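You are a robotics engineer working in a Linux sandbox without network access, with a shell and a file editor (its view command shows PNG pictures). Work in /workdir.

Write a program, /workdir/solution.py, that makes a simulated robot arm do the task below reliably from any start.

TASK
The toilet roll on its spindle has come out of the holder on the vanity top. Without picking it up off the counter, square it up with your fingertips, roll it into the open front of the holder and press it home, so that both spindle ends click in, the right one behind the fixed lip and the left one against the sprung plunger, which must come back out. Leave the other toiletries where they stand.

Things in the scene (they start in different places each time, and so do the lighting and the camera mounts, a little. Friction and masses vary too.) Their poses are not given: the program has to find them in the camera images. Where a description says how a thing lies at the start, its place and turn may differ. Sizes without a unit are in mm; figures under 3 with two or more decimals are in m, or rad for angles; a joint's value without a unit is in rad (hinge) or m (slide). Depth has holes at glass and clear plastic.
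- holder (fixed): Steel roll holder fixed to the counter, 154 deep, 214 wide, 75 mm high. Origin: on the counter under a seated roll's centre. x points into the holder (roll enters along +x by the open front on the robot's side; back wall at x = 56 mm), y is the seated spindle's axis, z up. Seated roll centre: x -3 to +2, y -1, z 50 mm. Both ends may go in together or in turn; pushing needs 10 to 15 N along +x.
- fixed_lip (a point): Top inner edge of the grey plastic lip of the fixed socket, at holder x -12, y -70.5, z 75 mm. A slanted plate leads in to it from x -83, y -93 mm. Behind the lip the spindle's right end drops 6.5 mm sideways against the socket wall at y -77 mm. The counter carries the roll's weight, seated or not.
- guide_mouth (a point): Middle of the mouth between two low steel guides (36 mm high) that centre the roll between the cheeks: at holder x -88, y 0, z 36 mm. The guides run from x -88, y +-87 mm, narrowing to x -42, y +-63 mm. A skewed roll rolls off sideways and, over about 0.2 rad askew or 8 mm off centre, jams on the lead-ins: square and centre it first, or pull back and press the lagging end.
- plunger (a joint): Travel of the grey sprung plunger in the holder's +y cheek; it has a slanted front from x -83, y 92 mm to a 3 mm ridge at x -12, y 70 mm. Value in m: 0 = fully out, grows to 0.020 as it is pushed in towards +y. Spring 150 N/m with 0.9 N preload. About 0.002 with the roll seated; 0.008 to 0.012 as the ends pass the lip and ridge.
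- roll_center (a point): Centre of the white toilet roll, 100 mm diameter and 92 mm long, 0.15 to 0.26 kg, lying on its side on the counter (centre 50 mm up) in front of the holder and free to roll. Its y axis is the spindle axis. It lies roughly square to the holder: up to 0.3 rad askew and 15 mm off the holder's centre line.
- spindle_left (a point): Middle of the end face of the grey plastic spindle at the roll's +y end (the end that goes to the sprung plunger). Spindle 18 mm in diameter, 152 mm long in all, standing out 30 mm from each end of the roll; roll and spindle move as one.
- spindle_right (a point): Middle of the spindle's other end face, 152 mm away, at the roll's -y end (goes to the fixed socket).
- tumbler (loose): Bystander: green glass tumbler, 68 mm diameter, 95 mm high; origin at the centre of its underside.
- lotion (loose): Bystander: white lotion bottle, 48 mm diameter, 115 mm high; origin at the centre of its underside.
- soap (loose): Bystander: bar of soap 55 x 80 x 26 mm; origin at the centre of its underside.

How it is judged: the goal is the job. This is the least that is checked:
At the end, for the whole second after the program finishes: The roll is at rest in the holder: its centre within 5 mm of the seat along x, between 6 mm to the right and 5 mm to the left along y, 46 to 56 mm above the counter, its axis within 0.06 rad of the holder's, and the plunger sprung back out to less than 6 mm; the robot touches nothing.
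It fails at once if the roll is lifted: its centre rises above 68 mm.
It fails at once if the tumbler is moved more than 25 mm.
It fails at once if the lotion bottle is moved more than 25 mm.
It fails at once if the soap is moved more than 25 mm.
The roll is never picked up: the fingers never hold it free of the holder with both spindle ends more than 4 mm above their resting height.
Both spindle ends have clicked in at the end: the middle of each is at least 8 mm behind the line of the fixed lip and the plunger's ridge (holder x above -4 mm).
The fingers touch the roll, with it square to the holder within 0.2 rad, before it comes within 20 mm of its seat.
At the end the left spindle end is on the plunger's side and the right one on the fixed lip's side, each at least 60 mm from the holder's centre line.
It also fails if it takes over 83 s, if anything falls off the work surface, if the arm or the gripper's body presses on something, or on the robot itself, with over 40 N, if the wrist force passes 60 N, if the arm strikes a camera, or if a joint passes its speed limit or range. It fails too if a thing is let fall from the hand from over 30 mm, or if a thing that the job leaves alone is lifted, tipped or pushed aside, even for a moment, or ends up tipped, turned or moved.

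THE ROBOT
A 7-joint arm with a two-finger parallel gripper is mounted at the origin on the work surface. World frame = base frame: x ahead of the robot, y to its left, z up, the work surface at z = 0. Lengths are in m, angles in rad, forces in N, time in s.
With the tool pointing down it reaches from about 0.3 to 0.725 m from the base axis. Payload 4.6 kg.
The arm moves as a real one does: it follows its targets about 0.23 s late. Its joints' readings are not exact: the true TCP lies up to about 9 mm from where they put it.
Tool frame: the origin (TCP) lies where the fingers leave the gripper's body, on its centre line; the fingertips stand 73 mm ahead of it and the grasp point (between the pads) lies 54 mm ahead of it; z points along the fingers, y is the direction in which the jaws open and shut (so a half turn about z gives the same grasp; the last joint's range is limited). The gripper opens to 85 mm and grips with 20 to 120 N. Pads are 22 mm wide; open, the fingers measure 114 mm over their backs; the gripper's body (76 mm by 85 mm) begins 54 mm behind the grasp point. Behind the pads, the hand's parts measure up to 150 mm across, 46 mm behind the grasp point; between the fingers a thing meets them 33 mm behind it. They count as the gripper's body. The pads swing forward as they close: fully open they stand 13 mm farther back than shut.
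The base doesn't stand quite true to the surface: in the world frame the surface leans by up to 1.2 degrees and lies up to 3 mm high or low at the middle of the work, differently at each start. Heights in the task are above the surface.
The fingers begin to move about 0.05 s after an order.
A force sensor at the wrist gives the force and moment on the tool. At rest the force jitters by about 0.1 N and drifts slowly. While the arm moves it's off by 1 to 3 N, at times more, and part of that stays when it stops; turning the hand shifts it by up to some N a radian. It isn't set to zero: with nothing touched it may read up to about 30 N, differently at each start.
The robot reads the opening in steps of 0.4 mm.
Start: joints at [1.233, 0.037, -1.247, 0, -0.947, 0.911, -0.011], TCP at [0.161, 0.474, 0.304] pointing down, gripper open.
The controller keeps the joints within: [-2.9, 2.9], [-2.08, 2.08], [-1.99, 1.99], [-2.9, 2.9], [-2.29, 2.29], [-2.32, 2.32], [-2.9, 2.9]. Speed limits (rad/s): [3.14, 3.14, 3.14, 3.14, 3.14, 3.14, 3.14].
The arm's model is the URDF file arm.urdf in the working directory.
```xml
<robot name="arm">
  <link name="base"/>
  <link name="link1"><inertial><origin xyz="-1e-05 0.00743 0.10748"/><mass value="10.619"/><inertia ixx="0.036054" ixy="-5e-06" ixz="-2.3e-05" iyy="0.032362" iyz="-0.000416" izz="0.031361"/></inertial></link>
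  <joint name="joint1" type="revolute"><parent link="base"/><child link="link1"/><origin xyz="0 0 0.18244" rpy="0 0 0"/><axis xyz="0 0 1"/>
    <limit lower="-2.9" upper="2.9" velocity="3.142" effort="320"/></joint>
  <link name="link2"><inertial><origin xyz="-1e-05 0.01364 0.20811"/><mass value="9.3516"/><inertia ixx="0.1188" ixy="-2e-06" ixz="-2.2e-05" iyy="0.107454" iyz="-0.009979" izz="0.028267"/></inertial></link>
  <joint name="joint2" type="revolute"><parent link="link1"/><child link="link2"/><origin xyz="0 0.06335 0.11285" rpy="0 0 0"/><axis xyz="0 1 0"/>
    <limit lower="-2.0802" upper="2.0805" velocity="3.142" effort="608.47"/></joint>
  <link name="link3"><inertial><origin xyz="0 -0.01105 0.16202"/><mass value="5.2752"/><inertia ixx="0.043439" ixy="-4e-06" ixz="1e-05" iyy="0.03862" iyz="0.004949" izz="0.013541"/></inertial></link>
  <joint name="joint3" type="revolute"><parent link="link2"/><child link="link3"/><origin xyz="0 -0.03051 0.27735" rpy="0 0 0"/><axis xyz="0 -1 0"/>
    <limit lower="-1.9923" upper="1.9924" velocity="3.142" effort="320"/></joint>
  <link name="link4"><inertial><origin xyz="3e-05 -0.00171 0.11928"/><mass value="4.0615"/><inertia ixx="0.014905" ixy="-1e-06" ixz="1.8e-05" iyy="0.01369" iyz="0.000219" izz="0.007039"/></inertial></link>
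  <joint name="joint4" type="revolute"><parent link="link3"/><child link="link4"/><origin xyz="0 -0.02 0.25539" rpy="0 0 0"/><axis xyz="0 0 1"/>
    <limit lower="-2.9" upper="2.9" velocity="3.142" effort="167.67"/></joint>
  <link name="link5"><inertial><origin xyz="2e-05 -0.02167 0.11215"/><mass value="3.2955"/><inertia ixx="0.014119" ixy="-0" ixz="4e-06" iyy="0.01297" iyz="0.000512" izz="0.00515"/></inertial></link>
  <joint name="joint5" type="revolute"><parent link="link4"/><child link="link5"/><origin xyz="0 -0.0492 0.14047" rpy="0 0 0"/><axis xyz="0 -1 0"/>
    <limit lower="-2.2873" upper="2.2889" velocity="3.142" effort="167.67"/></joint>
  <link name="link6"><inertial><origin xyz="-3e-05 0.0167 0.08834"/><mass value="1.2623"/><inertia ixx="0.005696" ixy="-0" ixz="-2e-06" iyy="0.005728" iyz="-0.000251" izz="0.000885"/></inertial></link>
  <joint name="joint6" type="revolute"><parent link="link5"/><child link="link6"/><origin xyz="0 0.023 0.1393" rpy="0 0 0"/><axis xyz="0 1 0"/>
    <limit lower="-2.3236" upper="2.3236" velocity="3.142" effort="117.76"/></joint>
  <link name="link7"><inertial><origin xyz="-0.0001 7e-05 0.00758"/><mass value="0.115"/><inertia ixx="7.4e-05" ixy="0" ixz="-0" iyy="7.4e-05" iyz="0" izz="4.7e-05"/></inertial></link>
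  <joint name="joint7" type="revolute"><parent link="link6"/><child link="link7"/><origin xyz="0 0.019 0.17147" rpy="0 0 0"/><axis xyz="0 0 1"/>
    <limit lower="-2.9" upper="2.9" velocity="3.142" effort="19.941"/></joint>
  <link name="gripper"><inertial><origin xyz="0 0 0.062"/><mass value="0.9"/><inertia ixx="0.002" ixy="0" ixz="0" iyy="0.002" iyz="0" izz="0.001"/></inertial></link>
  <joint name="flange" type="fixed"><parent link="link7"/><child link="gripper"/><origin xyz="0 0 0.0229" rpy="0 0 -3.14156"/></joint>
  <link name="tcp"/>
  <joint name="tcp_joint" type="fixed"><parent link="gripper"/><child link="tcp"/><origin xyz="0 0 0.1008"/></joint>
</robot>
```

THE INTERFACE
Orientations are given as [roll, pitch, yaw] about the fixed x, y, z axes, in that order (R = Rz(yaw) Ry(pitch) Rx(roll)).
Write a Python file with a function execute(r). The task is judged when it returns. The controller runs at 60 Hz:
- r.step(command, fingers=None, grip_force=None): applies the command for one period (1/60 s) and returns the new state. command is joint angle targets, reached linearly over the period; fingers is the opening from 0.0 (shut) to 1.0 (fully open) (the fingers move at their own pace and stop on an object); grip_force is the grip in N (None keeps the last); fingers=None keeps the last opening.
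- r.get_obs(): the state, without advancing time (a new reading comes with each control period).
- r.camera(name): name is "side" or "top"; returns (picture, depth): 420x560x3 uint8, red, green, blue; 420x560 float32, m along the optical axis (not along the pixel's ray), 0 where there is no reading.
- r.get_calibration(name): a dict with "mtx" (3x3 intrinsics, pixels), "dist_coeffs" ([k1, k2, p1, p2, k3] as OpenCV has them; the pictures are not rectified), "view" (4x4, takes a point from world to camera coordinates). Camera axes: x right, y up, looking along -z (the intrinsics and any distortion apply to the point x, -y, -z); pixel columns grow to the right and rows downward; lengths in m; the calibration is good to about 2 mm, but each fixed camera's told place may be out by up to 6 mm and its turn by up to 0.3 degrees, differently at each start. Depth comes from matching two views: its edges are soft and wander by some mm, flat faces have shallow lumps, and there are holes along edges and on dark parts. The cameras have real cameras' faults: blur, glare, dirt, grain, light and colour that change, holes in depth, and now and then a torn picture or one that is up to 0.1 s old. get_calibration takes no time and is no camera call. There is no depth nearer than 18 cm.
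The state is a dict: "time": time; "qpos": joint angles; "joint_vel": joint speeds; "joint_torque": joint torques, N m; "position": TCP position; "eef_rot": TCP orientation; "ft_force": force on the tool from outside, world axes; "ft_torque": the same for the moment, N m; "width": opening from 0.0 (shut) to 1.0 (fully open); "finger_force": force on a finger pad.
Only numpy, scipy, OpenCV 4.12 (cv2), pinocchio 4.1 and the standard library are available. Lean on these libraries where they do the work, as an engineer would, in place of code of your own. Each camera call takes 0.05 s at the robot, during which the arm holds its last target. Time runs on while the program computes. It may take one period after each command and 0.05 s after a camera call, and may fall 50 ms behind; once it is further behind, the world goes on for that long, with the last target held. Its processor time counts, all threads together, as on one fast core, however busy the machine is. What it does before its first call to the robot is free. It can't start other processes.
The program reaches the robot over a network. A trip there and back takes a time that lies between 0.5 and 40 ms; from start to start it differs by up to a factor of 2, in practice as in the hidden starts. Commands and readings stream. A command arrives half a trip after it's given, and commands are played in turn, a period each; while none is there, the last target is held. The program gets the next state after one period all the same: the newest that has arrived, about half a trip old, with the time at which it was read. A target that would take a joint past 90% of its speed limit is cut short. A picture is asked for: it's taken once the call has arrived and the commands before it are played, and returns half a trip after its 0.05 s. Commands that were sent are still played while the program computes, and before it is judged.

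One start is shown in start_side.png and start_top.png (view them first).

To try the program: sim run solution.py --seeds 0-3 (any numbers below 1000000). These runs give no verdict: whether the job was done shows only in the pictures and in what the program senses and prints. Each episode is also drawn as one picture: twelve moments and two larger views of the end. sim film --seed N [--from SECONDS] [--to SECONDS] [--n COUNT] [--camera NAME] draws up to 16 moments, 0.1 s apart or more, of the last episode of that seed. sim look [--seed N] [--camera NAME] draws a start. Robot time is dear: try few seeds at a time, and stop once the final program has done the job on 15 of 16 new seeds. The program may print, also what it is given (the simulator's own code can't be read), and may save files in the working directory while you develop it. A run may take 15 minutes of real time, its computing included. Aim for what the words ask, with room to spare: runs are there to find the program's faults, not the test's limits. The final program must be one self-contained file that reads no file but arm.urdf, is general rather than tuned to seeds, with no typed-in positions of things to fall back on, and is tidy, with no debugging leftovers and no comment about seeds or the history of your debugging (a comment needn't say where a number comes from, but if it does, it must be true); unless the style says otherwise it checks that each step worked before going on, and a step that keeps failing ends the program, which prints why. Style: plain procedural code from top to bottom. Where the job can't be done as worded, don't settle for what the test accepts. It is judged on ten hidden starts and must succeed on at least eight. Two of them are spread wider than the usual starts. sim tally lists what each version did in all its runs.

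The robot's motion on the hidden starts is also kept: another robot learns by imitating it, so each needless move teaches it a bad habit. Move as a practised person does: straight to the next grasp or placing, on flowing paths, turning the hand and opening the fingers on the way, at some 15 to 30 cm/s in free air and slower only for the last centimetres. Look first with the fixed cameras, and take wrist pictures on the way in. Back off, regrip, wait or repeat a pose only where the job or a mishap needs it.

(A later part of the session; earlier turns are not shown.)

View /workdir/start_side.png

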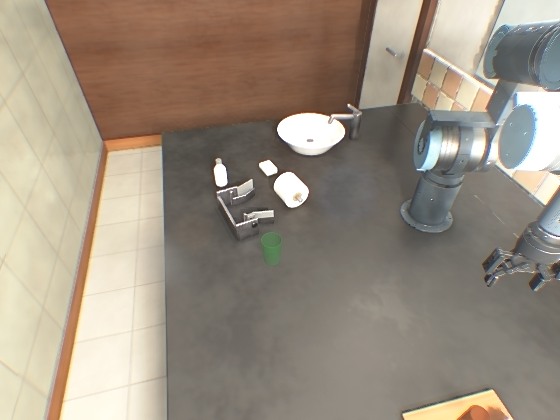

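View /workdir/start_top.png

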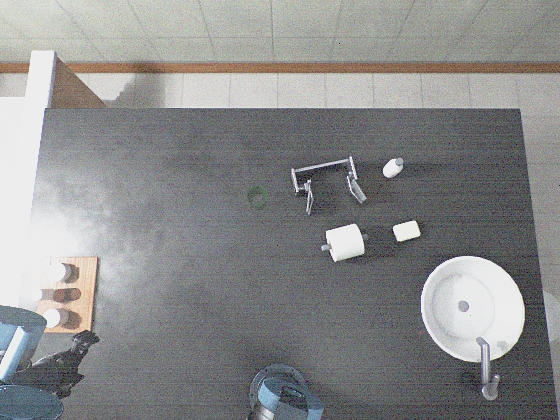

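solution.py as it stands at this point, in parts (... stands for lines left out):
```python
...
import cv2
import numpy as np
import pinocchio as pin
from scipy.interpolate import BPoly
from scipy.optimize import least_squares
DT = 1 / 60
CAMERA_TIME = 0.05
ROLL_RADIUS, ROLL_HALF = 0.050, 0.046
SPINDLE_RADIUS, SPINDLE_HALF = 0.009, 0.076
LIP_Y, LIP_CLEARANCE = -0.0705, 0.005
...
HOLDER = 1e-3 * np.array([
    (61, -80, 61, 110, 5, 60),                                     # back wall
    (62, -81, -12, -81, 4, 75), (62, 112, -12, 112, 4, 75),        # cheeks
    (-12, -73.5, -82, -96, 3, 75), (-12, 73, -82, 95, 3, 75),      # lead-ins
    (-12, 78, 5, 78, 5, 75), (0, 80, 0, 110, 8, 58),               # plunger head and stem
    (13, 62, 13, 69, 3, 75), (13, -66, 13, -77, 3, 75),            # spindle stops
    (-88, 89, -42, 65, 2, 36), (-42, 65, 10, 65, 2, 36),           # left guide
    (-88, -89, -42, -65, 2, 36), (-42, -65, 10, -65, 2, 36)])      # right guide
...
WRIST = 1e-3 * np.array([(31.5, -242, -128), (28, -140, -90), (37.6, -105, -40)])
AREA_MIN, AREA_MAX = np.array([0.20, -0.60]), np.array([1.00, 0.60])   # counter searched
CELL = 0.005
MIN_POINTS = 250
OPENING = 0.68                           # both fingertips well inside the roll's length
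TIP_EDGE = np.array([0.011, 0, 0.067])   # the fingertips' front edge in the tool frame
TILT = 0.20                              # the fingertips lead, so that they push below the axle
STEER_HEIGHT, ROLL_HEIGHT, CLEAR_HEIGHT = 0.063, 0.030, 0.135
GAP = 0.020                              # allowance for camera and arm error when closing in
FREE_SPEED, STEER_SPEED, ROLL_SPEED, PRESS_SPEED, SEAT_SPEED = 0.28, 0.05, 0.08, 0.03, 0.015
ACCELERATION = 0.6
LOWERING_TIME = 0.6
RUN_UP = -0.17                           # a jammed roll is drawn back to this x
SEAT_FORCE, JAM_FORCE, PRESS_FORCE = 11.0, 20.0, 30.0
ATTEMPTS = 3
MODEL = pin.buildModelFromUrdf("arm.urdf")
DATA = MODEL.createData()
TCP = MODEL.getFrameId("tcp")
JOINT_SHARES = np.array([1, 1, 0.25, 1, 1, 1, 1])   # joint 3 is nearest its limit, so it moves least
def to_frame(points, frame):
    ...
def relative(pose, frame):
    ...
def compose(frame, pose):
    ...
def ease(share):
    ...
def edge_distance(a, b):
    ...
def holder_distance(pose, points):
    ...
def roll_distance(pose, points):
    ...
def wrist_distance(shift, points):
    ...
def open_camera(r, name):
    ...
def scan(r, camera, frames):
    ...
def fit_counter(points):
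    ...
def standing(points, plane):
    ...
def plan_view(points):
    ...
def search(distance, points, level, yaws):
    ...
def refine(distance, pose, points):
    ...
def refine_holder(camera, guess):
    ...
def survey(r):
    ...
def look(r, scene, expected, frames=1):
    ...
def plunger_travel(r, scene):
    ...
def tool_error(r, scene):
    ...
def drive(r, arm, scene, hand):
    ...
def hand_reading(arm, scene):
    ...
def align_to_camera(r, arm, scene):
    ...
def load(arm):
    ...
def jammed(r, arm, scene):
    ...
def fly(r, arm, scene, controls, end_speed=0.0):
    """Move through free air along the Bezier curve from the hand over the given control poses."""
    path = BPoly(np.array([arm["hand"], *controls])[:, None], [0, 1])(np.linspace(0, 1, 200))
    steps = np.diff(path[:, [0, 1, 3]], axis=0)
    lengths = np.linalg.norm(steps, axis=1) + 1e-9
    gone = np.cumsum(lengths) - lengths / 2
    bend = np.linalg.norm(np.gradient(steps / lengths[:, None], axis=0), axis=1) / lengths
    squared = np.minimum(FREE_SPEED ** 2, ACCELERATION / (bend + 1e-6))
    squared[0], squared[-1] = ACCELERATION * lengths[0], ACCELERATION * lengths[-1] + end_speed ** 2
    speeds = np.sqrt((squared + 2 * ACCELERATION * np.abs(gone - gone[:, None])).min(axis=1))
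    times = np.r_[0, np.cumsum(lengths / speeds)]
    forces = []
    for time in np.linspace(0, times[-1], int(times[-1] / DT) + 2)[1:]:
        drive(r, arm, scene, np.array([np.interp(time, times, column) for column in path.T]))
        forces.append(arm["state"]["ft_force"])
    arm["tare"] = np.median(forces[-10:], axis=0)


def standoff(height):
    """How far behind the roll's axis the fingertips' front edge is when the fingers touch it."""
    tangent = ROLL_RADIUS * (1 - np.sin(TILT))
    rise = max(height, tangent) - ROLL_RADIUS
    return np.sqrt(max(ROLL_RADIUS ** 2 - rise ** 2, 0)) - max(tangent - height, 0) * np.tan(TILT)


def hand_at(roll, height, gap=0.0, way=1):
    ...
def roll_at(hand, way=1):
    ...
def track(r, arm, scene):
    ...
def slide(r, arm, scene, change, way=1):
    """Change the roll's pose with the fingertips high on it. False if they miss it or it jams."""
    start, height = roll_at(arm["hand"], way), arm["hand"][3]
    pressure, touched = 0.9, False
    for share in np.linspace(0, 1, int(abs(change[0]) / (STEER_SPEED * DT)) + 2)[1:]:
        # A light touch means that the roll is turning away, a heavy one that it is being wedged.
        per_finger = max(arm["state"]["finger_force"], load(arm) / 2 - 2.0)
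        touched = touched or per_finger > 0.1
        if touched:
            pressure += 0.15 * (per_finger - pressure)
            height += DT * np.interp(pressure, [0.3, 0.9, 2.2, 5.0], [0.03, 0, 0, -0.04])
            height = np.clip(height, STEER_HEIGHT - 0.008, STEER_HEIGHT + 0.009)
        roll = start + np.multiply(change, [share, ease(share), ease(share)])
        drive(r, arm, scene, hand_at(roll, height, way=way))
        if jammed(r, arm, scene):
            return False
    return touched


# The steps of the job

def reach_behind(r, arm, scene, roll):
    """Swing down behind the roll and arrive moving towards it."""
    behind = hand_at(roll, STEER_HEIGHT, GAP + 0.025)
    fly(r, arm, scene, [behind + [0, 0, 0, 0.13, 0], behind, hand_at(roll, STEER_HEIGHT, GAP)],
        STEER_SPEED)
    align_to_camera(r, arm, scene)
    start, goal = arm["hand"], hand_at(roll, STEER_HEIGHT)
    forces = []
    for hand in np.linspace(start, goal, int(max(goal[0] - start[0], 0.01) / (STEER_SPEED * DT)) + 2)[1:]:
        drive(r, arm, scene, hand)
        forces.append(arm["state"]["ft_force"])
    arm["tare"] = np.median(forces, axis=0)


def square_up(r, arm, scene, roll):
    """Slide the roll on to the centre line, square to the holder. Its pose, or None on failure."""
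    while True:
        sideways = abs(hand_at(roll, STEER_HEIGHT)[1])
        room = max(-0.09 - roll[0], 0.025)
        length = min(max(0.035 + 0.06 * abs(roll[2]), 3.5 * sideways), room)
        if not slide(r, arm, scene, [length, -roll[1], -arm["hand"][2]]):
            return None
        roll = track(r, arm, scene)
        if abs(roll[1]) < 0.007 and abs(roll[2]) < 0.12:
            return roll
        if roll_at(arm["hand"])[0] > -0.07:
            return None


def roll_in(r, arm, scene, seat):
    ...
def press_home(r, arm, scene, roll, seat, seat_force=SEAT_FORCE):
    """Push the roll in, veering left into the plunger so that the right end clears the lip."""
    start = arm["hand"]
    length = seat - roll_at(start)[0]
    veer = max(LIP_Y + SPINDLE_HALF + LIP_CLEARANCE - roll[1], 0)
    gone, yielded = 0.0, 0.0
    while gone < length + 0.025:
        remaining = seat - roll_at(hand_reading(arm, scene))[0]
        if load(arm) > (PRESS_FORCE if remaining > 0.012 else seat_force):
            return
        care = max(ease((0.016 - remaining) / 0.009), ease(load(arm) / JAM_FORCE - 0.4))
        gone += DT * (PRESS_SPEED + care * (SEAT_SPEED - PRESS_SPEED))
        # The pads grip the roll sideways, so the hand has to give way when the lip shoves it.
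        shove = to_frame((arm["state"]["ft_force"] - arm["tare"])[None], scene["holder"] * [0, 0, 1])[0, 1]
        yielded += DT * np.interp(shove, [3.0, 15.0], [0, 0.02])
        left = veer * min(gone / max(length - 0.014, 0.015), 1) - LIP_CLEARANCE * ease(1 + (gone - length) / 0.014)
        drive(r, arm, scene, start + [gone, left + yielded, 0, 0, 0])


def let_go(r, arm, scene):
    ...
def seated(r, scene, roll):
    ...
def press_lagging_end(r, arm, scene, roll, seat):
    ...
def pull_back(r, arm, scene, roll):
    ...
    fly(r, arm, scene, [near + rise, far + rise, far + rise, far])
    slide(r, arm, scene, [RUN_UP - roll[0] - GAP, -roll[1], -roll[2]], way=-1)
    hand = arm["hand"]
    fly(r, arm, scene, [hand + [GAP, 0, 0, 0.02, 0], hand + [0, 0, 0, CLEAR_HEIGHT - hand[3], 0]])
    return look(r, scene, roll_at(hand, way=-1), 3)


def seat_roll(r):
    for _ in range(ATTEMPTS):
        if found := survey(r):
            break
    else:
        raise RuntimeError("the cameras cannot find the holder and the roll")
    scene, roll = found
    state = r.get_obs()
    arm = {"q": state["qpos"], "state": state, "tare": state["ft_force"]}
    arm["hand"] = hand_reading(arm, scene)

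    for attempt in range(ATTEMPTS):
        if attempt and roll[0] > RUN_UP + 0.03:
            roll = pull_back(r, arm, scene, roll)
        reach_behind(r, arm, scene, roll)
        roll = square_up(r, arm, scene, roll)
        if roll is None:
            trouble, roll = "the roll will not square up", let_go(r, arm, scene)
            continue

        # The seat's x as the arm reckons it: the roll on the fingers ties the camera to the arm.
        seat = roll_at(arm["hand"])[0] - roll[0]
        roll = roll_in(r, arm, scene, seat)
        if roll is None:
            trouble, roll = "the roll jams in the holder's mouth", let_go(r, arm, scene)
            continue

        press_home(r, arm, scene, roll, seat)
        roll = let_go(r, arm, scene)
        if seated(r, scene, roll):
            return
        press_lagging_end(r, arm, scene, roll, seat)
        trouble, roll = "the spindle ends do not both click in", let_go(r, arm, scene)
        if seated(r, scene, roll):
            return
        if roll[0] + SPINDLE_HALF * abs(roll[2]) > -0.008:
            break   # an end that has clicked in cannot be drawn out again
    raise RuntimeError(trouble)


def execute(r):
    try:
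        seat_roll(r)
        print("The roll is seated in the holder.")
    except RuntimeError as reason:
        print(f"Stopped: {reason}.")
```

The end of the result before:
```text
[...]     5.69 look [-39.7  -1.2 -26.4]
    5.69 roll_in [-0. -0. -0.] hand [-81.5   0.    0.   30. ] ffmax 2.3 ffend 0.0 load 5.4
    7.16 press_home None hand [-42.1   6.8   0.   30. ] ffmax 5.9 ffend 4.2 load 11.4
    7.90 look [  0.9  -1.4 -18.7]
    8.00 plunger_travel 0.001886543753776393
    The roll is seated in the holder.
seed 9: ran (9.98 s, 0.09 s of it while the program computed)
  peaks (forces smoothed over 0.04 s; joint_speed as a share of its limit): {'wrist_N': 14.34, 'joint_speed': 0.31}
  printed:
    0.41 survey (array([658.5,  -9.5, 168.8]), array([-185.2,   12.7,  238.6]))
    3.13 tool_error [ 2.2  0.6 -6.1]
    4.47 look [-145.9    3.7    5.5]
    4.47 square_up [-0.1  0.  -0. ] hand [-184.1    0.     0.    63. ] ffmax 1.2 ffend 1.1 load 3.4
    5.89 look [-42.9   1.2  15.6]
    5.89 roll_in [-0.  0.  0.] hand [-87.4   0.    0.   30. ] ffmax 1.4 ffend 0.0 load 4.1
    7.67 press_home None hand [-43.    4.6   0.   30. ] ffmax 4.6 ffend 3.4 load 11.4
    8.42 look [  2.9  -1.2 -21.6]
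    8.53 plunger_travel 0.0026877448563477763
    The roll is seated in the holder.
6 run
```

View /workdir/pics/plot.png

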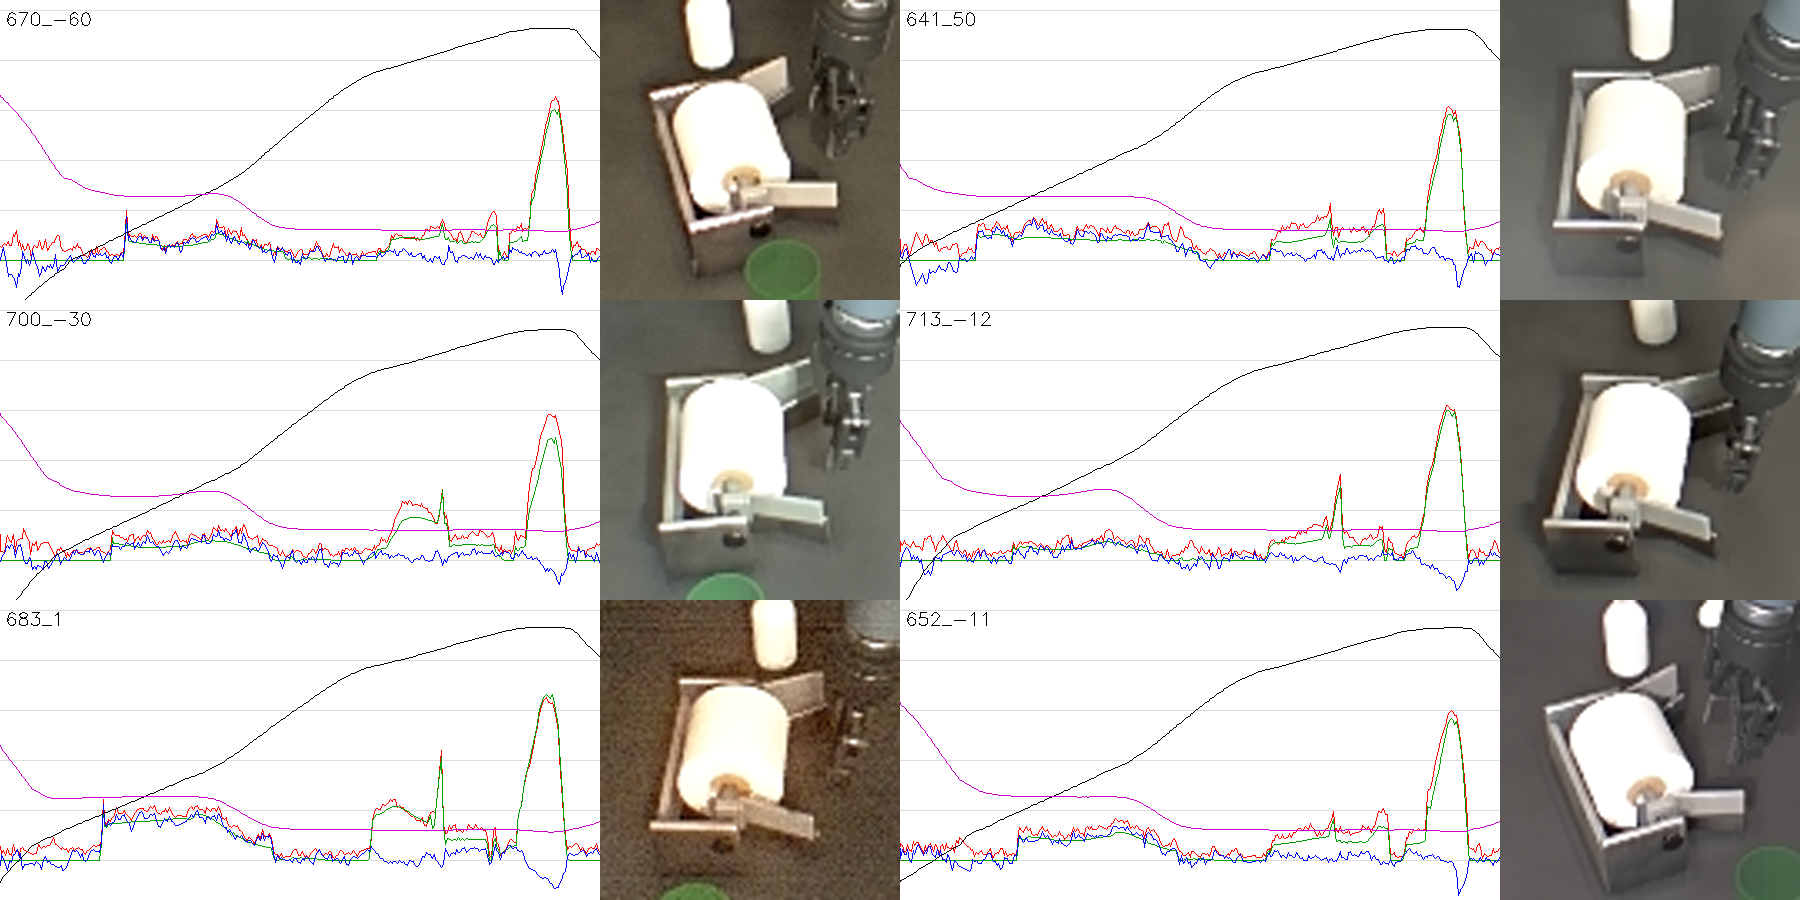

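```bash
cd /workdir; python - <<'E'
s=open('solution.py').read()
def rep(a,b,n=1):
    global s
    assert s.count(a)==n,(a,s.count(a))
    s=s.replace(a,b)
rep("[0.3, 0.9, 2.2, 5.0]","[0.3, 0.6, 2.2, 5.0]");rep("STEER_HEIGHT + 0.009","STEER_HEIGHT + 0.008")
i=s.index('def reach_behind');j=s.index('def square_up')
s=s[:i]+'''def reach_behind(r, arm, scene, roll):
    """Swing down behind the roll and close in on it, correcting the aim on the way."""
    behind = hand_at(roll, STEER_HEIGHT, 3 * GAP)
    fly(r, arm, scene, [behind + [0, 0, 0, 0.13, 0], behind, hand_at(roll, STEER_HEIGHT, 1.8 * GAP)],
        STEER_SPEED)
    close_in(r, arm, scene, hand_at(roll, STEER_HEIGHT, GAP))
    align_to_camera(r, arm, scene)
    close_in(r, arm, scene, hand_at(roll, STEER_HEIGHT))


'''+s[j:]
rep('''def standoff(''','''def close_in(r, arm, scene, goal):
    """Move steadily ahead to a pose short of contact, zeroing the force sensor meanwhile."""
    periods = int(max(goal[0] - arm["hand"][0], 0.01) / (STEER_SPEED * DT))
    forces = []
    for hand in np.linspace(arm["hand"], goal, periods + 1)[1:]:
        drive(r, arm, scene, hand)
        forces.append(arm["state"]["ft_force"])
    arm["tare"] = np.median(forces, axis=0)


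def standoff(''')
rep('''    forces = []
    for time in''','''    for time in''')
rep('''        forces.append(arm["state"]["ft_force"])
    arm["tare"] = np.median(forces[-10:], axis=0)
''','')
rep("        if seated(r, scene, roll):\n            return\n","        if seated(r, scene, roll):\n            return roll\n",2)
rep('''        seat_roll(r)
        print("The roll is seated in the holder.")''','''        x, y, yaw = seat_roll(r)
        print(f"The roll is seated: x {1e3 * x:.1f} mm, y {1e3 * y:.1f} mm, {yaw:.2f} rad askew.")''')
rep('def seat_roll(r):\n','def seat_roll(r):\n    """Do the whole job and return the seated roll\'s pose."""\n')
rep('''        shove = to_frame((arm["state"]["ft_force"] - arm["tare"])[None], scene["holder"] * [0, 0, 1])[0, 1]
''','''        shove = (arm["state"]["ft_force"] - arm["tare"]) @ leftward
''')
rep('''    gone, yielded = 0.0, 0.0
''','''    leftward = [-np.sin(scene["holder"][2]), np.cos(scene["holder"][2]), 0]
    gone, yielded = 0.0, 0.0
''')
rep('''        left = veer * min(gone / max(length - 0.014, 0.015), 1) - LIP_CLEARANCE * ease(1 + (gone - length) / 0.014)
        drive(r, arm, scene, start + [gone, left + yielded, 0, 0, 0])''','''        out = veer * min(gone / max(length - 0.014, 0.015), 1)
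        back = LIP_CLEARANCE * ease(1 + (gone - length) / 0.014)
        drive(r, arm, scene, start + [gone, out + yielded - back, 0, 0, 0])''')
open('solution.py','w').write(s)
E
cat solution.py; sim run solution.py --seeds 100-105
```

```text
"""Square a toilet roll with two fingertips, roll it into its holder and press it home.

Pushed well above its axle the roll cannot turn: it slides, lines up with both fingertips and can
be steered. Pushed just below the axle it rolls. One forward stroke uses the two in turn.

A pose is (x, y, yaw) on the counter. Roll and hand poses are in the holder's frame. A hand pose
is that of the point midway between the fingertips' front edges, with height and tilt appended.
"""
import cv2
import numpy as np
import pinocchio as pin
from scipy.interpolate import BPoly
from scipy.optimize import least_squares

DT = 1 / 60
CAMERA_TIME = 0.05

ROLL_RADIUS, ROLL_HALF = 0.050, 0.046
SPINDLE_RADIUS, SPINDLE_HALF = 0.009, 0.076
LIP_Y, LIP_CLEARANCE = -0.0705, 0.005
# The holder as upright plates: x0, y0, x1, y1, half thickness, height.
HOLDER = 1e-3 * np.array([
    (61, -80, 61, 110, 5, 60),                                     # back wall
    (62, -81, -12, -81, 4, 75), (62, 112, -12, 112, 4, 75),        # cheeks
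    (-12, -73.5, -82, -96, 3, 75), (-12, 73, -82, 95, 3, 75),      # lead-ins
    (-12, 78, 5, 78, 5, 75), (0, 80, 0, 110, 8, 58),               # plunger head and stem
    (13, 62, 13, 69, 3, 75), (13, -66, 13, -77, 3, 75),            # spindle stops
    (-88, 89, -42, 65, 2, 36), (-42, 65, 10, 65, 2, 36),           # left guide
    (-88, -89, -42, -65, 2, 36), (-42, -65, 10, -65, 2, 36)])      # right guide
# The wrist as cylinders about the tool's z axis: radius, from z, to z.
WRIST = 1e-3 * np.array([(31.5, -242, -128), (28, -140, -90), (37.6, -105, -40)])

AREA_MIN, AREA_MAX = np.array([0.20, -0.60]), np.array([1.00, 0.60])   # counter searched
CELL = 0.005
MIN_POINTS = 250

OPENING = 0.68                           # both fingertips well inside the roll's length
TIP_EDGE = np.array([0.011, 0, 0.067])   # the fingertips' front edge in the tool frame
TILT = 0.20                              # the fingertips lead, so that they push below the axle
STEER_HEIGHT, ROLL_HEIGHT, CLEAR_HEIGHT = 0.063, 0.030, 0.135
GAP = 0.020                              # allowance for camera and arm error when closing in
FREE_SPEED, STEER_SPEED, ROLL_SPEED, PRESS_SPEED, SEAT_SPEED = 0.28, 0.05, 0.08, 0.03, 0.015
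ACCELERATION = 0.6
LOWERING_TIME = 0.6
RUN_UP = -0.17                           # a jammed roll is drawn back to this x
SEAT_FORCE, JAM_FORCE, PRESS_FORCE = 11.0, 20.0, 30.0
ATTEMPTS = 3

MODEL = pin.buildModelFromUrdf("arm.urdf")
DATA = MODEL.createData()
TCP = MODEL.getFrameId("tcp")
JOINT_SHARES = np.array([1, 1, 0.25, 1, 1, 1, 1])   # joint 3 is nearest its limit, so it moves least


# Geometry

def to_frame(points, frame):
    c, s = np.cos(frame[2]), np.sin(frame[2])
    offset = points[:, :2] - frame[:2]
    return np.c_[offset @ [c, s], offset @ [-s, c], points[:, 2]]


def relative(pose, frame):
    return to_frame(pose[None], frame)[0] - [0, 0, frame[2]]


def compose(frame, pose):
    c, s = np.cos(frame[2]), np.sin(frame[2])
    return frame[:3] + np.array([c * pose[0] - s * pose[1], s * pose[0] + c * pose[1], pose[2]])


def ease(share):
    share = np.clip(share, 0, 1)
    return share * share * (3 - 2 * share)


def edge_distance(a, b):
    """Signed distance to a solid, from the signed distances to two faces at right angles."""
    return np.hypot(np.maximum(a, 0), np.maximum(b, 0)) + np.minimum(np.maximum(a, b), 0)


def holder_distance(pose, points):
    local = to_frame(points, pose)
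    ux, uy = (HOLDER[:, 2:4] - HOLDER[:, :2]).T
    dx, dy = local[:, :1] - HOLDER[:, 0], local[:, 1:2] - HOLDER[:, 1]
    along = np.clip((dx * ux + dy * uy) / (ux * ux + uy * uy), 0, 1)
    beside = np.hypot(dx - along * ux, dy - along * uy) - HOLDER[:, 4]
    return edge_distance(beside, local[:, 2:] - HOLDER[:, 5]).min(axis=1)


def roll_distance(pose, points):
    local = to_frame(points, pose)
    radial, axial = np.hypot(local[:, 0], local[:, 2] - ROLL_RADIUS), np.abs(local[:, 1])
    return np.minimum(edge_distance(radial - ROLL_RADIUS, axial - ROLL_HALF),
                      edge_distance(radial - SPINDLE_RADIUS, axial - SPINDLE_HALF))


def wrist_distance(shift, points):
    x, y, z = np.hsplit(points - shift, 3)
    return edge_distance(np.hypot(x, y) - WRIST[:, 0], np.maximum(WRIST[:, 1] - z, z - WRIST[:, 2])).min(axis=1)


# Seeing

def open_camera(r, name):
    """The camera's place and each pixel's ray per metre of depth, in the world frame."""
    calibration = r.get_calibration(name)
    pixels = np.mgrid[:560, :420].T.reshape(-1, 1, 2).astype(np.float32)
    x, y = cv2.undistortPoints(pixels, calibration["mtx"], calibration["dist_coeffs"])[:, 0].T
    place = np.linalg.inv(calibration["view"]).astype(np.float32)
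    return {"name": name, "origin": place[:3, 3:], "rays": place[:3, :3] @ [x, -y, -np.ones_like(x)]}


def scan(r, camera, frames):
    """World points over the searched area, from the mean of some depth pictures."""
    depths = np.array([r.camera(camera["name"])[1].ravel() for _ in range(frames)])
    readings = (depths > 0).sum(axis=0, dtype=np.float32)
    x, y, z = camera["origin"] + camera["rays"] * (depths.sum(axis=0) / np.maximum(readings, 1))
    keep = ((readings > 0) & (z > -0.05) & (z < 0.45) & (x > AREA_MIN[0]) & (x < AREA_MAX[0])
            & (y > AREA_MIN[1]) & (y < AREA_MAX[1]))
    return np.c_[x[keep], y[keep], z[keep]].astype(float)


def fit_counter(points):
    """The counter's plane as z = a x + b y + c."""
    points = points[::10]
    basis = np.c_[points[:, :2], np.ones(len(points))]
    plane = np.zeros(3)
    for band in (0.025, 0.010, 0.005, 0.005):
        near = np.abs(points[:, 2] - basis @ plane) < band
        plane = np.linalg.lstsq(basis[near], points[near, 2], rcond=None)[0]
    return plane


def standing(points, plane):
    """The points of things that stand on the counter, with z as the height above it."""
    height = points[:, 2] - points[:, :2] @ plane[:2] - plane[2]
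    keep = (height > 0.02) & (height < 0.11)
    return np.c_[points[keep, :2], height[keep]]


def plan_view(points):
    view = np.zeros(np.round((AREA_MAX - AREA_MIN) / CELL).astype(int) + 1, np.float32)
    view[tuple(np.round((points[:, :2] - AREA_MIN) / CELL).astype(int).T)] = 1
    return view


def search(distance, points, level, yaws):
    """Rough pose at which a shape's section at the given height best matches the plan view."""
    half = 30
    grid = CELL * np.mgrid[-half:half + 1, -half:half + 1].reshape(2, -1).T
    gap = distance(np.zeros(3), np.c_[grid, np.full(len(grid), level)]).reshape(2 * half + 1, -1)
    solid, empty = gap < 0.002, (gap > 0.012) & (gap < 0.03)
    pattern = (solid / solid.sum() - empty / empty.sum()).astype(np.float32)
    view = plan_view(points[points[:, 2] > level])
    scores = np.array([
        cv2.filter2D(view, -1, cv2.warpAffine(
            pattern, cv2.getRotationMatrix2D((half, half), np.degrees(yaw), 1), pattern.shape),
            borderType=cv2.BORDER_CONSTANT)
        for yaw in yaws])
    turn, *cell = np.unravel_index(scores.argmax(), scores.shape)
    return np.r_[AREA_MIN + CELL * np.array(cell), yaws[turn]]


def refine(distance, pose, points):
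    """Fit a shape to the points near it. None if too few of them lie on its surface."""
    points = points[np.hypot(*(points[:, :2] - pose[:2]).T) < 0.15]
    points = points[distance(pose, points) < 0.02]
    if len(points) < MIN_POINTS:
        return None
    fit = least_squares(distance, pose, args=(points,), loss="cauchy", f_scale=0.0025,
                        x_scale=[1, 1, 15], ftol=1e-4, max_nfev=25)
    return fit.x if (np.abs(fit.fun) < 0.005).sum() >= MIN_POINTS else None


def refine_holder(camera, guess):
    """A second fit, begun farther from the camera, keeps the points on the plates' near faces."""
    pose = refine(holder_distance, guess, camera["points"])
    if pose is None:
        return None
    sight = np.r_[pose[:2], 0] - camera["origin"][:, 0]
    pose[:2] += 0.008 * sight[:2] / np.linalg.norm(sight)
    return refine(holder_distance, pose, camera["points"])


def survey(r):
    """Find counter, holder and roll with both cameras. Returns (scene, roll), or None."""
    top, side = open_camera(r, "top"), open_camera(r, "side")
    for camera in (top, side):
        points = scan(r, camera, 3)
        camera["plane"] = fit_counter(points)
        camera["points"] = standing(points, camera["plane"])
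    holder = search(holder_distance, top["points"], 0.03, np.arange(-1.2, 1.21, 0.08))
    roll = search(roll_distance, top["points"], 0.08, holder[2] + np.arange(-0.6, 0.61, 0.15))
    for camera in (top, side):
        camera["holder"] = refine_holder(camera, holder)
        camera["roll"] = refine(roll_distance, roll, camera["points"])
        if camera["holder"] is None or camera["roll"] is None:
            return None
    holder, roll, plane = ((top[key] + side[key]) / 2 for key in ("holder", "roll", "plane"))
    return {"holder": holder, "roll": roll, "plane": plane, "side": side}, relative(roll, holder)


def look(r, scene, expected, frames=1):
    """The roll's pose from the side camera, whose view the arm leaves free."""
    side = scene["side"]
    guess = compose(side["holder"], expected)
    for retry in range(ATTEMPTS):
        points = standing(scan(r, side, frames + retry), side["plane"])
        if retry:
            guess = search(roll_distance, points, 0.08, side["holder"][2] + np.arange(-0.6, 0.61, 0.15))
        points = points[roll_distance(guess, points) < 0.02]
        roll = refine(roll_distance, guess, points[holder_distance(side["holder"], points) > 0.006])
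        if roll is not None:
            return relative(roll, side["holder"])
    raise RuntimeError("the side camera has lost sight of the roll")


def plunger_travel(r, scene):
    """How far the plunger is in, compared with the survey. None if it is hidden."""
    side = scene["side"]
    found = []
    for points in (side["points"], standing(scan(r, side, 2), side["plane"])):
        x, y, z = to_frame(points, side["holder"]).T
        outward = y - np.interp(x, [-0.083, -0.012], [0.092, 0.070])
        on_front = (np.abs(x + 0.05) < 0.025) & (np.abs(outward - 0.013) < 0.016) & (z > 0.045) & (z < 0.07)
        if on_front.sum() < 25:
            return None
        found.append(np.median(outward[on_front]))
    return found[1] - found[0]


def tool_error(r, scene):
    """Where the side camera sees the tool, less where the joints put it, in world axes."""
    for _ in range(ATTEMPTS):
        before, points, after = r.get_obs(), scan(r, scene["side"], 1), r.get_obs()
        late = CAMERA_TIME / max(after["time"] - before["time"], CAMERA_TIME)
        rotation = pin.rpy.rpyToMatrix(*before["eef_rot"])
        points = (points - late * before["position"] - (1 - late) * after["position"]) @ rotation
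        points = points[(np.hypot(*points[:, :2].T) < 0.06) & (points[:, 2] > -0.265) & (points[:, 2] < -0.07)]
        if len(points) < MIN_POINTS:
            continue
        fits = [least_squares(wrist_distance, [0, 0, z], args=(points,), loss="cauchy", f_scale=0.002,
                              ftol=1e-3, max_nfev=20) for z in (-0.008, 0.008)]
        fit = min(fits, key=lambda fit: fit.cost)
        if (np.abs(fit.fun) < 0.004).mean() > 0.6 and np.linalg.norm(fit.x) < 0.03:
            return rotation @ fit.x
    raise RuntimeError("the side camera cannot make out the wrist")


# Moving

def drive(r, arm, scene, hand):
    """Command a hand pose for one period."""
    x, y, yaw = compose(scene["holder"], hand)
    rotation = pin.rpy.rpyToMatrix(np.pi, -hand[4], yaw)
    position = np.array([x, y, hand[3] + scene["plane"] @ [x, y, 1]]) - rotation @ TIP_EDGE
    q = arm["q"]
    for _ in range(2):
        jacobian = pin.computeFrameJacobian(MODEL, DATA, q, TCP, pin.LOCAL_WORLD_ALIGNED)
        tool = pin.updateFramePlacement(MODEL, DATA, TCP)
        error = np.r_[position - tool.translation, pin.log3(rotation @ tool.rotation.T)]
        weighted = (jacobian * JOINT_SHARES).T
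        q = q + weighted @ np.linalg.solve(jacobian @ weighted + 1e-5 * np.eye(6), error)
    if (np.abs(q) > MODEL.upperPositionLimit - 0.02).any() or np.abs(q - arm["q"]).max() > 2.8 * DT:
        raise RuntimeError("the path is out of the arm's reach")
    arm.update(q=q, hand=hand, state=r.step(q, fingers=OPENING))


def hand_reading(arm, scene):
    """The hand pose that the joints report; it trails the commanded one."""
    angles = arm["state"]["eef_rot"]
    x, y, z = arm["state"]["position"] + pin.rpy.rpyToMatrix(*angles) @ TIP_EDGE
    return np.r_[relative(np.array([x, y, angles[2]]), scene["holder"]),
                 z - scene["plane"] @ [x, y, 1], -angles[1]]


def align_to_camera(r, arm, scene):
    """Shift holder and counter to where the arm's joints would find them."""
    side, error = scene["side"], tool_error(r, scene)
    place = compose(scene["holder"], arm["hand"])
    spot = np.r_[place[:2], 1]
    z = arm["hand"][3] + scene["plane"] @ spot
    # Anchored at the roll, so that the fingers meet it where the side camera sees it.
    anchor = np.r_[side["roll"][:2] - error[:2], scene["roll"][2]]
    scene["holder"] = scene["holder"] + anchor - scene["roll"]
    scene["roll"], scene["plane"] = anchor, side["plane"] - [0, 0, error[2]]
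    arm["hand"] = np.r_[relative(place, scene["holder"]), z - scene["plane"] @ spot, arm["hand"][4]]


def load(arm):
    return np.linalg.norm(arm["state"]["ft_force"] - arm["tare"])


def jammed(r, arm, scene):
    """Whether the load is too high. If so the target, which runs ahead of the arm, is drawn back."""
    if load(arm) < JAM_FORCE:
        return False
    for hand in np.linspace(arm["hand"], hand_reading(arm, scene) - [0.005, 0, 0, 0, 0], 7)[1:]:
        drive(r, arm, scene, hand)
    return True


def fly(r, arm, scene, controls, end_speed=0.0):
    """Move through free air along the Bezier curve from the hand over the given control poses."""
    path = BPoly(np.array([arm["hand"], *controls])[:, None], [0, 1])(np.linspace(0, 1, 200))
    steps = np.diff(path[:, [0, 1, 3]], axis=0)
    lengths = np.linalg.norm(steps, axis=1) + 1e-9
    gone = np.cumsum(lengths) - lengths / 2
    bend = np.linalg.norm(np.gradient(steps / lengths[:, None], axis=0), axis=1) / lengths
    squared = np.minimum(FREE_SPEED ** 2, ACCELERATION / (bend + 1e-6))
    squared[0], squared[-1] = ACCELERATION * lengths[0], ACCELERATION * lengths[-1] + end_speed ** 2
    speeds = np.sqrt((squared + 2 * ACCELERATION * np.abs(gone - gone[:, None])).min(axis=1))
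    times = np.r_[0, np.cumsum(lengths / speeds)]
    for time in np.linspace(0, times[-1], int(times[-1] / DT) + 2)[1:]:
        drive(r, arm, scene, np.array([np.interp(time, times, column) for column in path.T]))


def close_in(r, arm, scene, goal):
    """Move steadily ahead to a pose short of contact, zeroing the force sensor meanwhile."""
    periods = int(max(goal[0] - arm["hand"][0], 0.01) / (STEER_SPEED * DT))
    forces = []
    for hand in np.linspace(arm["hand"], goal, periods + 1)[1:]:
        drive(r, arm, scene, hand)
        forces.append(arm["state"]["ft_force"])
    arm["tare"] = np.median(forces, axis=0)


def standoff(height):
    """How far behind the roll's axis the fingertips' front edge is when the fingers touch it."""
    tangent = ROLL_RADIUS * (1 - np.sin(TILT))
    rise = max(height, tangent) - ROLL_RADIUS
    return np.sqrt(max(ROLL_RADIUS ** 2 - rise ** 2, 0)) - max(tangent - height, 0) * np.tan(TILT)


def hand_at(roll, height, gap=0.0, way=1):
    """The hand pose that pushes the roll in (way 1) or, from its far side, draws it out (way -1)."""
    offset = standoff(height) + gap + (1 - way) * TIP_EDGE[0]
    return np.r_[compose(roll, [-way * offset, 0, 0]), height, TILT]


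def roll_at(hand, way=1):
    """Where a roll lying squarely against this hand would be."""
    return compose(hand, -hand_at(np.zeros(3), hand[3], way=way))


def track(r, arm, scene):
    """One picture in mid-stroke: where the roll will be once the hand has caught up."""
    expected = roll_at(hand_reading(arm, scene))
    return look(r, scene, expected) + roll_at(arm["hand"]) - expected


def slide(r, arm, scene, change, way=1):
    """Change the roll's pose with the fingertips high on it. False if they miss it or it jams."""
    start, height = roll_at(arm["hand"], way), arm["hand"][3]
    pressure, touched = 0.9, False
    for share in np.linspace(0, 1, int(abs(change[0]) / (STEER_SPEED * DT)) + 2)[1:]:
        # A light touch means that the roll is turning away, a heavy one that it is being wedged.
        per_finger = max(arm["state"]["finger_force"], load(arm) / 2 - 2.0)
        touched = touched or per_finger > 0.1
        if touched:
            pressure += 0.15 * (per_finger - pressure)
            height += DT * np.interp(pressure, [0.3, 0.6, 2.2, 5.0], [0.03, 0, 0, -0.04])
            height = np.clip(height, STEER_HEIGHT - 0.008, STEER_HEIGHT + 0.008)
        roll = start + np.multiply(change, [share, ease(share), ease(share)])
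        drive(r, arm, scene, hand_at(roll, height, way=way))
        if jammed(r, arm, scene):
            return False
    return touched


# The steps of the job

def reach_behind(r, arm, scene, roll):
    """Swing down behind the roll and close in on it, correcting the aim on the way."""
    behind = hand_at(roll, STEER_HEIGHT, 3 * GAP)
    fly(r, arm, scene, [behind + [0, 0, 0, 0.13, 0], behind, hand_at(roll, STEER_HEIGHT, 1.8 * GAP)],
        STEER_SPEED)
    close_in(r, arm, scene, hand_at(roll, STEER_HEIGHT, GAP))
    align_to_camera(r, arm, scene)
    close_in(r, arm, scene, hand_at(roll, STEER_HEIGHT))


def square_up(r, arm, scene, roll):
    """Slide the roll on to the centre line, square to the holder. Its pose, or None on failure."""
    while True:
        sideways = abs(hand_at(roll, STEER_HEIGHT)[1])
        room = max(-0.09 - roll[0], 0.025)
        length = min(max(0.035 + 0.06 * abs(roll[2]), 3.5 * sideways), room)
        if not slide(r, arm, scene, [length, -roll[1], -arm["hand"][2]]):
            return None
        roll = track(r, arm, scene)
        if abs(roll[1]) < 0.007 and abs(roll[2]) < 0.12:
            return roll
        if roll_at(arm["hand"])[0] > -0.07:
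            return None


def roll_in(r, arm, scene, seat):
    """Lower the fingers on the way and roll the roll up to the lead-ins. Its pose, or None."""
    roll, height = roll_at(arm["hand"]), arm["hand"][3]
    end, time = seat - 0.04, 0.0
    while roll[0] < end or time < LOWERING_TIME:
        time += DT
        roll[0] += DT * np.interp(end - roll[0], [0, 0.025], [PRESS_SPEED, ROLL_SPEED])
        drive(r, arm, scene, hand_at(roll, height + (ROLL_HEIGHT - height) * ease(time / LOWERING_TIME)))
        if jammed(r, arm, scene):
            return None
    roll = track(r, arm, scene)
    return roll if roll[0] > -0.06 and abs(roll[2]) < 0.2 else None


def press_home(r, arm, scene, roll, seat, seat_force=SEAT_FORCE):
    """Push the roll in, veering left into the plunger so that the right end clears the lip."""
    start = arm["hand"]
    length = seat - roll_at(start)[0]
    veer = max(LIP_Y + SPINDLE_HALF + LIP_CLEARANCE - roll[1], 0)
    leftward = [-np.sin(scene["holder"][2]), np.cos(scene["holder"][2]), 0]
    gone, yielded = 0.0, 0.0
    while gone < length + 0.025:
        remaining = seat - roll_at(hand_reading(arm, scene))[0]
        if load(arm) > (PRESS_FORCE if remaining > 0.012 else seat_force):
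            return
        care = max(ease((0.016 - remaining) / 0.009), ease(load(arm) / JAM_FORCE - 0.4))
        gone += DT * (PRESS_SPEED + care * (SEAT_SPEED - PRESS_SPEED))
        # The pads grip the roll sideways, so the hand has to give way when the lip shoves it.
        shove = (arm["state"]["ft_force"] - arm["tare"]) @ leftward
        yielded += DT * np.interp(shove, [3.0, 15.0], [0, 0.02])
        out = veer * min(gone / max(length - 0.014, 0.015), 1)
        back = LIP_CLEARANCE * ease(1 + (gone - length) / 0.014)
        drive(r, arm, scene, start + [gone, out + yielded - back, 0, 0, 0])


def let_go(r, arm, scene):
    """Draw the fingers off the roll and return its pose."""
    hand, expected = arm["hand"], roll_at(hand_reading(arm, scene))
    fly(r, arm, scene, [hand + [-0.03, 0, 0, 0, 0], hand + [-0.05, 0, 0, 0.015, 0]])
    return look(r, scene, expected, 3)


def seated(r, scene, roll):
    """Whether both spindle ends are behind the lip's line and the plunger is out again."""
    lagging_end = roll[0] - SPINDLE_HALF * abs(roll[2])
    if lagging_end < -0.008 or abs(roll[1]) > 0.008:
        return False
    travel = plunger_travel(r, scene)
    return travel is None or travel < 0.006


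def press_lagging_end(r, arm, scene, roll, seat):
    """Press again nearer the end that lags, firmly all the way to the seat."""
    hand = hand_at(np.array([roll[0], np.clip(0.1 * roll[2], -0.008, 0.008), 0]), ROLL_HEIGHT, GAP)
    fly(r, arm, scene, [hand], PRESS_SPEED)
    press_home(r, arm, scene, roll, seat, PRESS_FORCE)


def pull_back(r, arm, scene, roll):
    """Reach over the roll, draw it out in front of the holder and return its pose."""
    rise = np.array([0, 0, 0, 0.11, 0])
    near, far = hand_at(roll, STEER_HEIGHT, 2 * GAP), hand_at(roll, STEER_HEIGHT, GAP, way=-1)
    fly(r, arm, scene, [near + rise, far + rise, far + rise, far])
    slide(r, arm, scene, [RUN_UP - roll[0] - GAP, -roll[1], -roll[2]], way=-1)
    hand = arm["hand"]
    fly(r, arm, scene, [hand + [GAP, 0, 0, 0.02, 0], hand + [0, 0, 0, CLEAR_HEIGHT - hand[3], 0]])
    return look(r, scene, roll_at(hand, way=-1), 3)


def seat_roll(r):
    """Do the whole job and return the seated roll's pose."""
    for _ in range(ATTEMPTS):
        if found := survey(r):
            break
    else:
        raise RuntimeError("the cameras cannot find the holder and the roll")
    scene, roll = found
    state = r.get_obs()
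    arm = {"q": state["qpos"], "state": state, "tare": state["ft_force"]}
    arm["hand"] = hand_reading(arm, scene)

    for attempt in range(ATTEMPTS):
        if attempt and roll[0] > RUN_UP + 0.03:
            roll = pull_back(r, arm, scene, roll)
        reach_behind(r, arm, scene, roll)
        roll = square_up(r, arm, scene, roll)
        if roll is None:
            trouble, roll = "the roll will not square up", let_go(r, arm, scene)
            continue

        # The seat's x as the arm reckons it: the roll on the fingers ties the camera to the arm.
        seat = roll_at(arm["hand"])[0] - roll[0]
        roll = roll_in(r, arm, scene, seat)
        if roll is None:
            trouble, roll = "the roll jams in the holder's mouth", let_go(r, arm, scene)
            continue

        press_home(r, arm, scene, roll, seat)
        roll = let_go(r, arm, scene)
        if seated(r, scene, roll):
            return roll
        press_lagging_end(r, arm, scene, roll, seat)
        trouble, roll = "the spindle ends do not both click in", let_go(r, arm, scene)
        if seated(r, scene, roll):
            return roll
        if roll[0] + SPINDLE_HALF * abs(roll[2]) > -0.008:
            break   # an end that has clicked in cannot be drawn out again
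    raise RuntimeError(trouble)


def execute(r):
    try:
        x, y, yaw = seat_roll(r)
        print(f"The roll is seated: x {1e3 * x:.1f} mm, y {1e3 * y:.1f} mm, {yaw:.2f} rad askew.")
    except RuntimeError as reason:
        print(f"Stopped: {reason}.")
seed 100: ran (9.55 s, 0.17 s of it while the program computed)
  peaks (forces smoothed over 0.04 s; joint_speed as a share of its limit): {'wrist_N': 14.25, 'joint_speed': 0.24}
  printed:
    The roll is seated: x -0.1 mm, y -1.7 mm, -0.01 rad askew.
seed 101: ran (10.17 s, 0.18 s of it while the program computed)
  peaks (forces smoothed over 0.04 s; joint_speed as a share of its limit): {'wrist_N': 14.92, 'joint_speed': 0.2}
  printed:
    The roll is seated: x 1.5 mm, y -0.3 mm, 0.02 rad askew.
seed 102: ran (10.03 s, 0.2 s of it while the program computed)
  peaks (forces smoothed over 0.04 s; joint_speed as a share of its limit): {'wrist_N': 15.52, 'joint_speed': 0.27}
  printed:
    The roll is seated: x 0.6 mm, y -1.0 mm, -0.01 rad askew.
seed 103: ran (10.72 s, 0.19 s of it while the program computed)
  peaks (forces smoothed over 0.04 s; joint_speed as a share of its limit): {'wrist_N': 15.25, 'joint_speed': 0.37}
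  printed:
    The roll is seated: x 2.4 mm, y -0.3 mm, -0.02 rad askew.
seed 104: ran (9.95 s, 0.17 s of it while the program computed)
  peaks (forces smoothed over 0.04 s; joint_speed as a share of its limit): {'wrist_N': 15.1, 'joint_speed': 0.2}
  printed:
    The roll is seated: x 1.9 mm, y -2.0 mm, 0.01 rad askew.
seed 105: ran (9.48 s, 0.11 s of it while the program computed)
  peaks (forces smoothed over 0.04 s; joint_speed as a share of its limit): {'wrist_N': 14.78, 'joint_speed': 0.21}
  printed:
    The roll is seated: x 2.7 mm, y -0.8 mm, 0.00 rad askew.
seed 100 drawn, picture: /workdir/pics/film_47_100.png
seed 101 drawn, picture: /workdir/pics/film_47_101.png
seed 102 drawn, picture: /workdir/pics/film_47_102.png
seed 103 drawn, picture: /workdir/pics/film_47_103.png
seed 104 drawn, picture: /workdir/pics/film_47_104.png
seed 105 drawn, picture: /workdir/pics/film_47_105.png
6 run
```

```bash
cd /workdir; python - <<'E'
s=open('solution.py').read()
def rep(a,b,n=1):
    global s
    assert s.count(a)==n,(a,s.count(a))
    s=s.replace(a,b)
rep("ACCELERATION = 0.6\n","ACCELERATION, TURN_RATE = 0.6, 1.4\n")
rep('''    squared = np.minimum(FREE_SPEED ** 2, ACCELERATION / (bend + 1e-6))
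''','''    turn = np.abs(np.diff(path[:, 2])) / lengths
    squared = np.minimum(np.minimum(FREE_SPEED, TURN_RATE / (turn + 1e-6)) ** 2, ACCELERATION / (bend + 1e-6))
''')
rep('''    return look(r, scene, roll_at(hand, way=-1), 3)
''','''    roll = look(r, scene, roll_at(hand, way=-1), 3)
    if roll[0] > RUN_UP + 0.06:
        raise RuntimeError("the jammed roll cannot be drawn back")
    return roll
''')
rep('''    return edge_distance(np.hypot(x, y) - WRIST[:, 0], np.maximum(WRIST[:, 1] - z, z - WRIST[:, 2])).min(axis=1)
''','''    axial = np.maximum(WRIST[:, 1] - z, z - WRIST[:, 2])
    return edge_distance(np.hypot(x, y) - WRIST[:, 0], axial).min(axis=1)
''')
rep('''def seated(r, scene, roll):
    """Whether both spindle ends are behind the lip's line and the plunger is out again."""''','''def seated(r, scene, roll):
    """Whether both spindle ends are behind the lip's line and the plunger, if in view, is out again."""''')
open('solution.py','w').write(s)
E
sim run solution.py --seeds 200-207 | grep -v -e printed: -e drawn
```

```text
seed 200: ran (9.95 s, 0.2 s of it while the program computed)
  peaks (forces smoothed over 0.04 s; joint_speed as a share of its limit): {'wrist_N': 15.46, 'joint_speed': 0.2}
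    The roll is seated: x 0.0 mm, y -2.7 mm, 0.01 rad askew.
seed 201: ran (3.73 s, 0.17 s of it while the program computed)
  peaks (forces smoothed over 0.04 s; joint_speed as a share of its limit): {'wrist_N': 1.0, 'joint_speed': 0.3}
    Stopped: the path is out of the arm's reach.
seed 202: ran (10.38 s, 0.18 s of it while the program computed)
  peaks (forces smoothed over 0.04 s; joint_speed as a share of its limit): {'wrist_N': 15.42, 'joint_speed': 0.29}
    The roll is seated: x 4.0 mm, y -1.3 mm, -0.02 rad askew.
seed 203: ran (10.06 s, 0.21 s of it while the program computed)
  peaks (forces smoothed over 0.04 s; joint_speed as a share of its limit): {'wrist_N': 16.19, 'joint_speed': 0.26}
    The roll is seated: x 1.4 mm, y -1.2 mm, 0.03 rad askew.
seed 204: ran (9.7 s, 0.23 s of it while the program computed)
  peaks (forces smoothed over 0.04 s; joint_speed as a share of its limit): {'wrist_N': 15.17, 'joint_speed': 0.22}
    The roll is seated: x 2.4 mm, y -1.2 mm, -0.00 rad askew.
seed 205: ran (10.08 s, 0.11 s of it while the program computed)
  peaks (forces smoothed over 0.04 s; joint_speed as a share of its limit): {'wrist_N': 15.37, 'joint_speed': 0.23}
    The roll is seated: x 1.4 mm, y -1.8 mm, 0.01 rad askew.
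seed 206: ran (4.13 s, 0.12 s of it while the program computed)
  peaks (forces smoothed over 0.04 s; joint_speed as a share of its limit): {'wrist_N': 0.98, 'joint_speed': 0.33}
    Stopped: the path is out of the arm's reach.
seed 207: ran (9.91 s, 0.16 s of it while the program computed)
  peaks (forces smoothed over 0.04 s; joint_speed as a share of its limit): {'wrist_N': 14.52, 'joint_speed': 0.25}
    The roll is seated: x 3.8 mm, y -1.1 mm, -0.02 rad askew.
8 run
```

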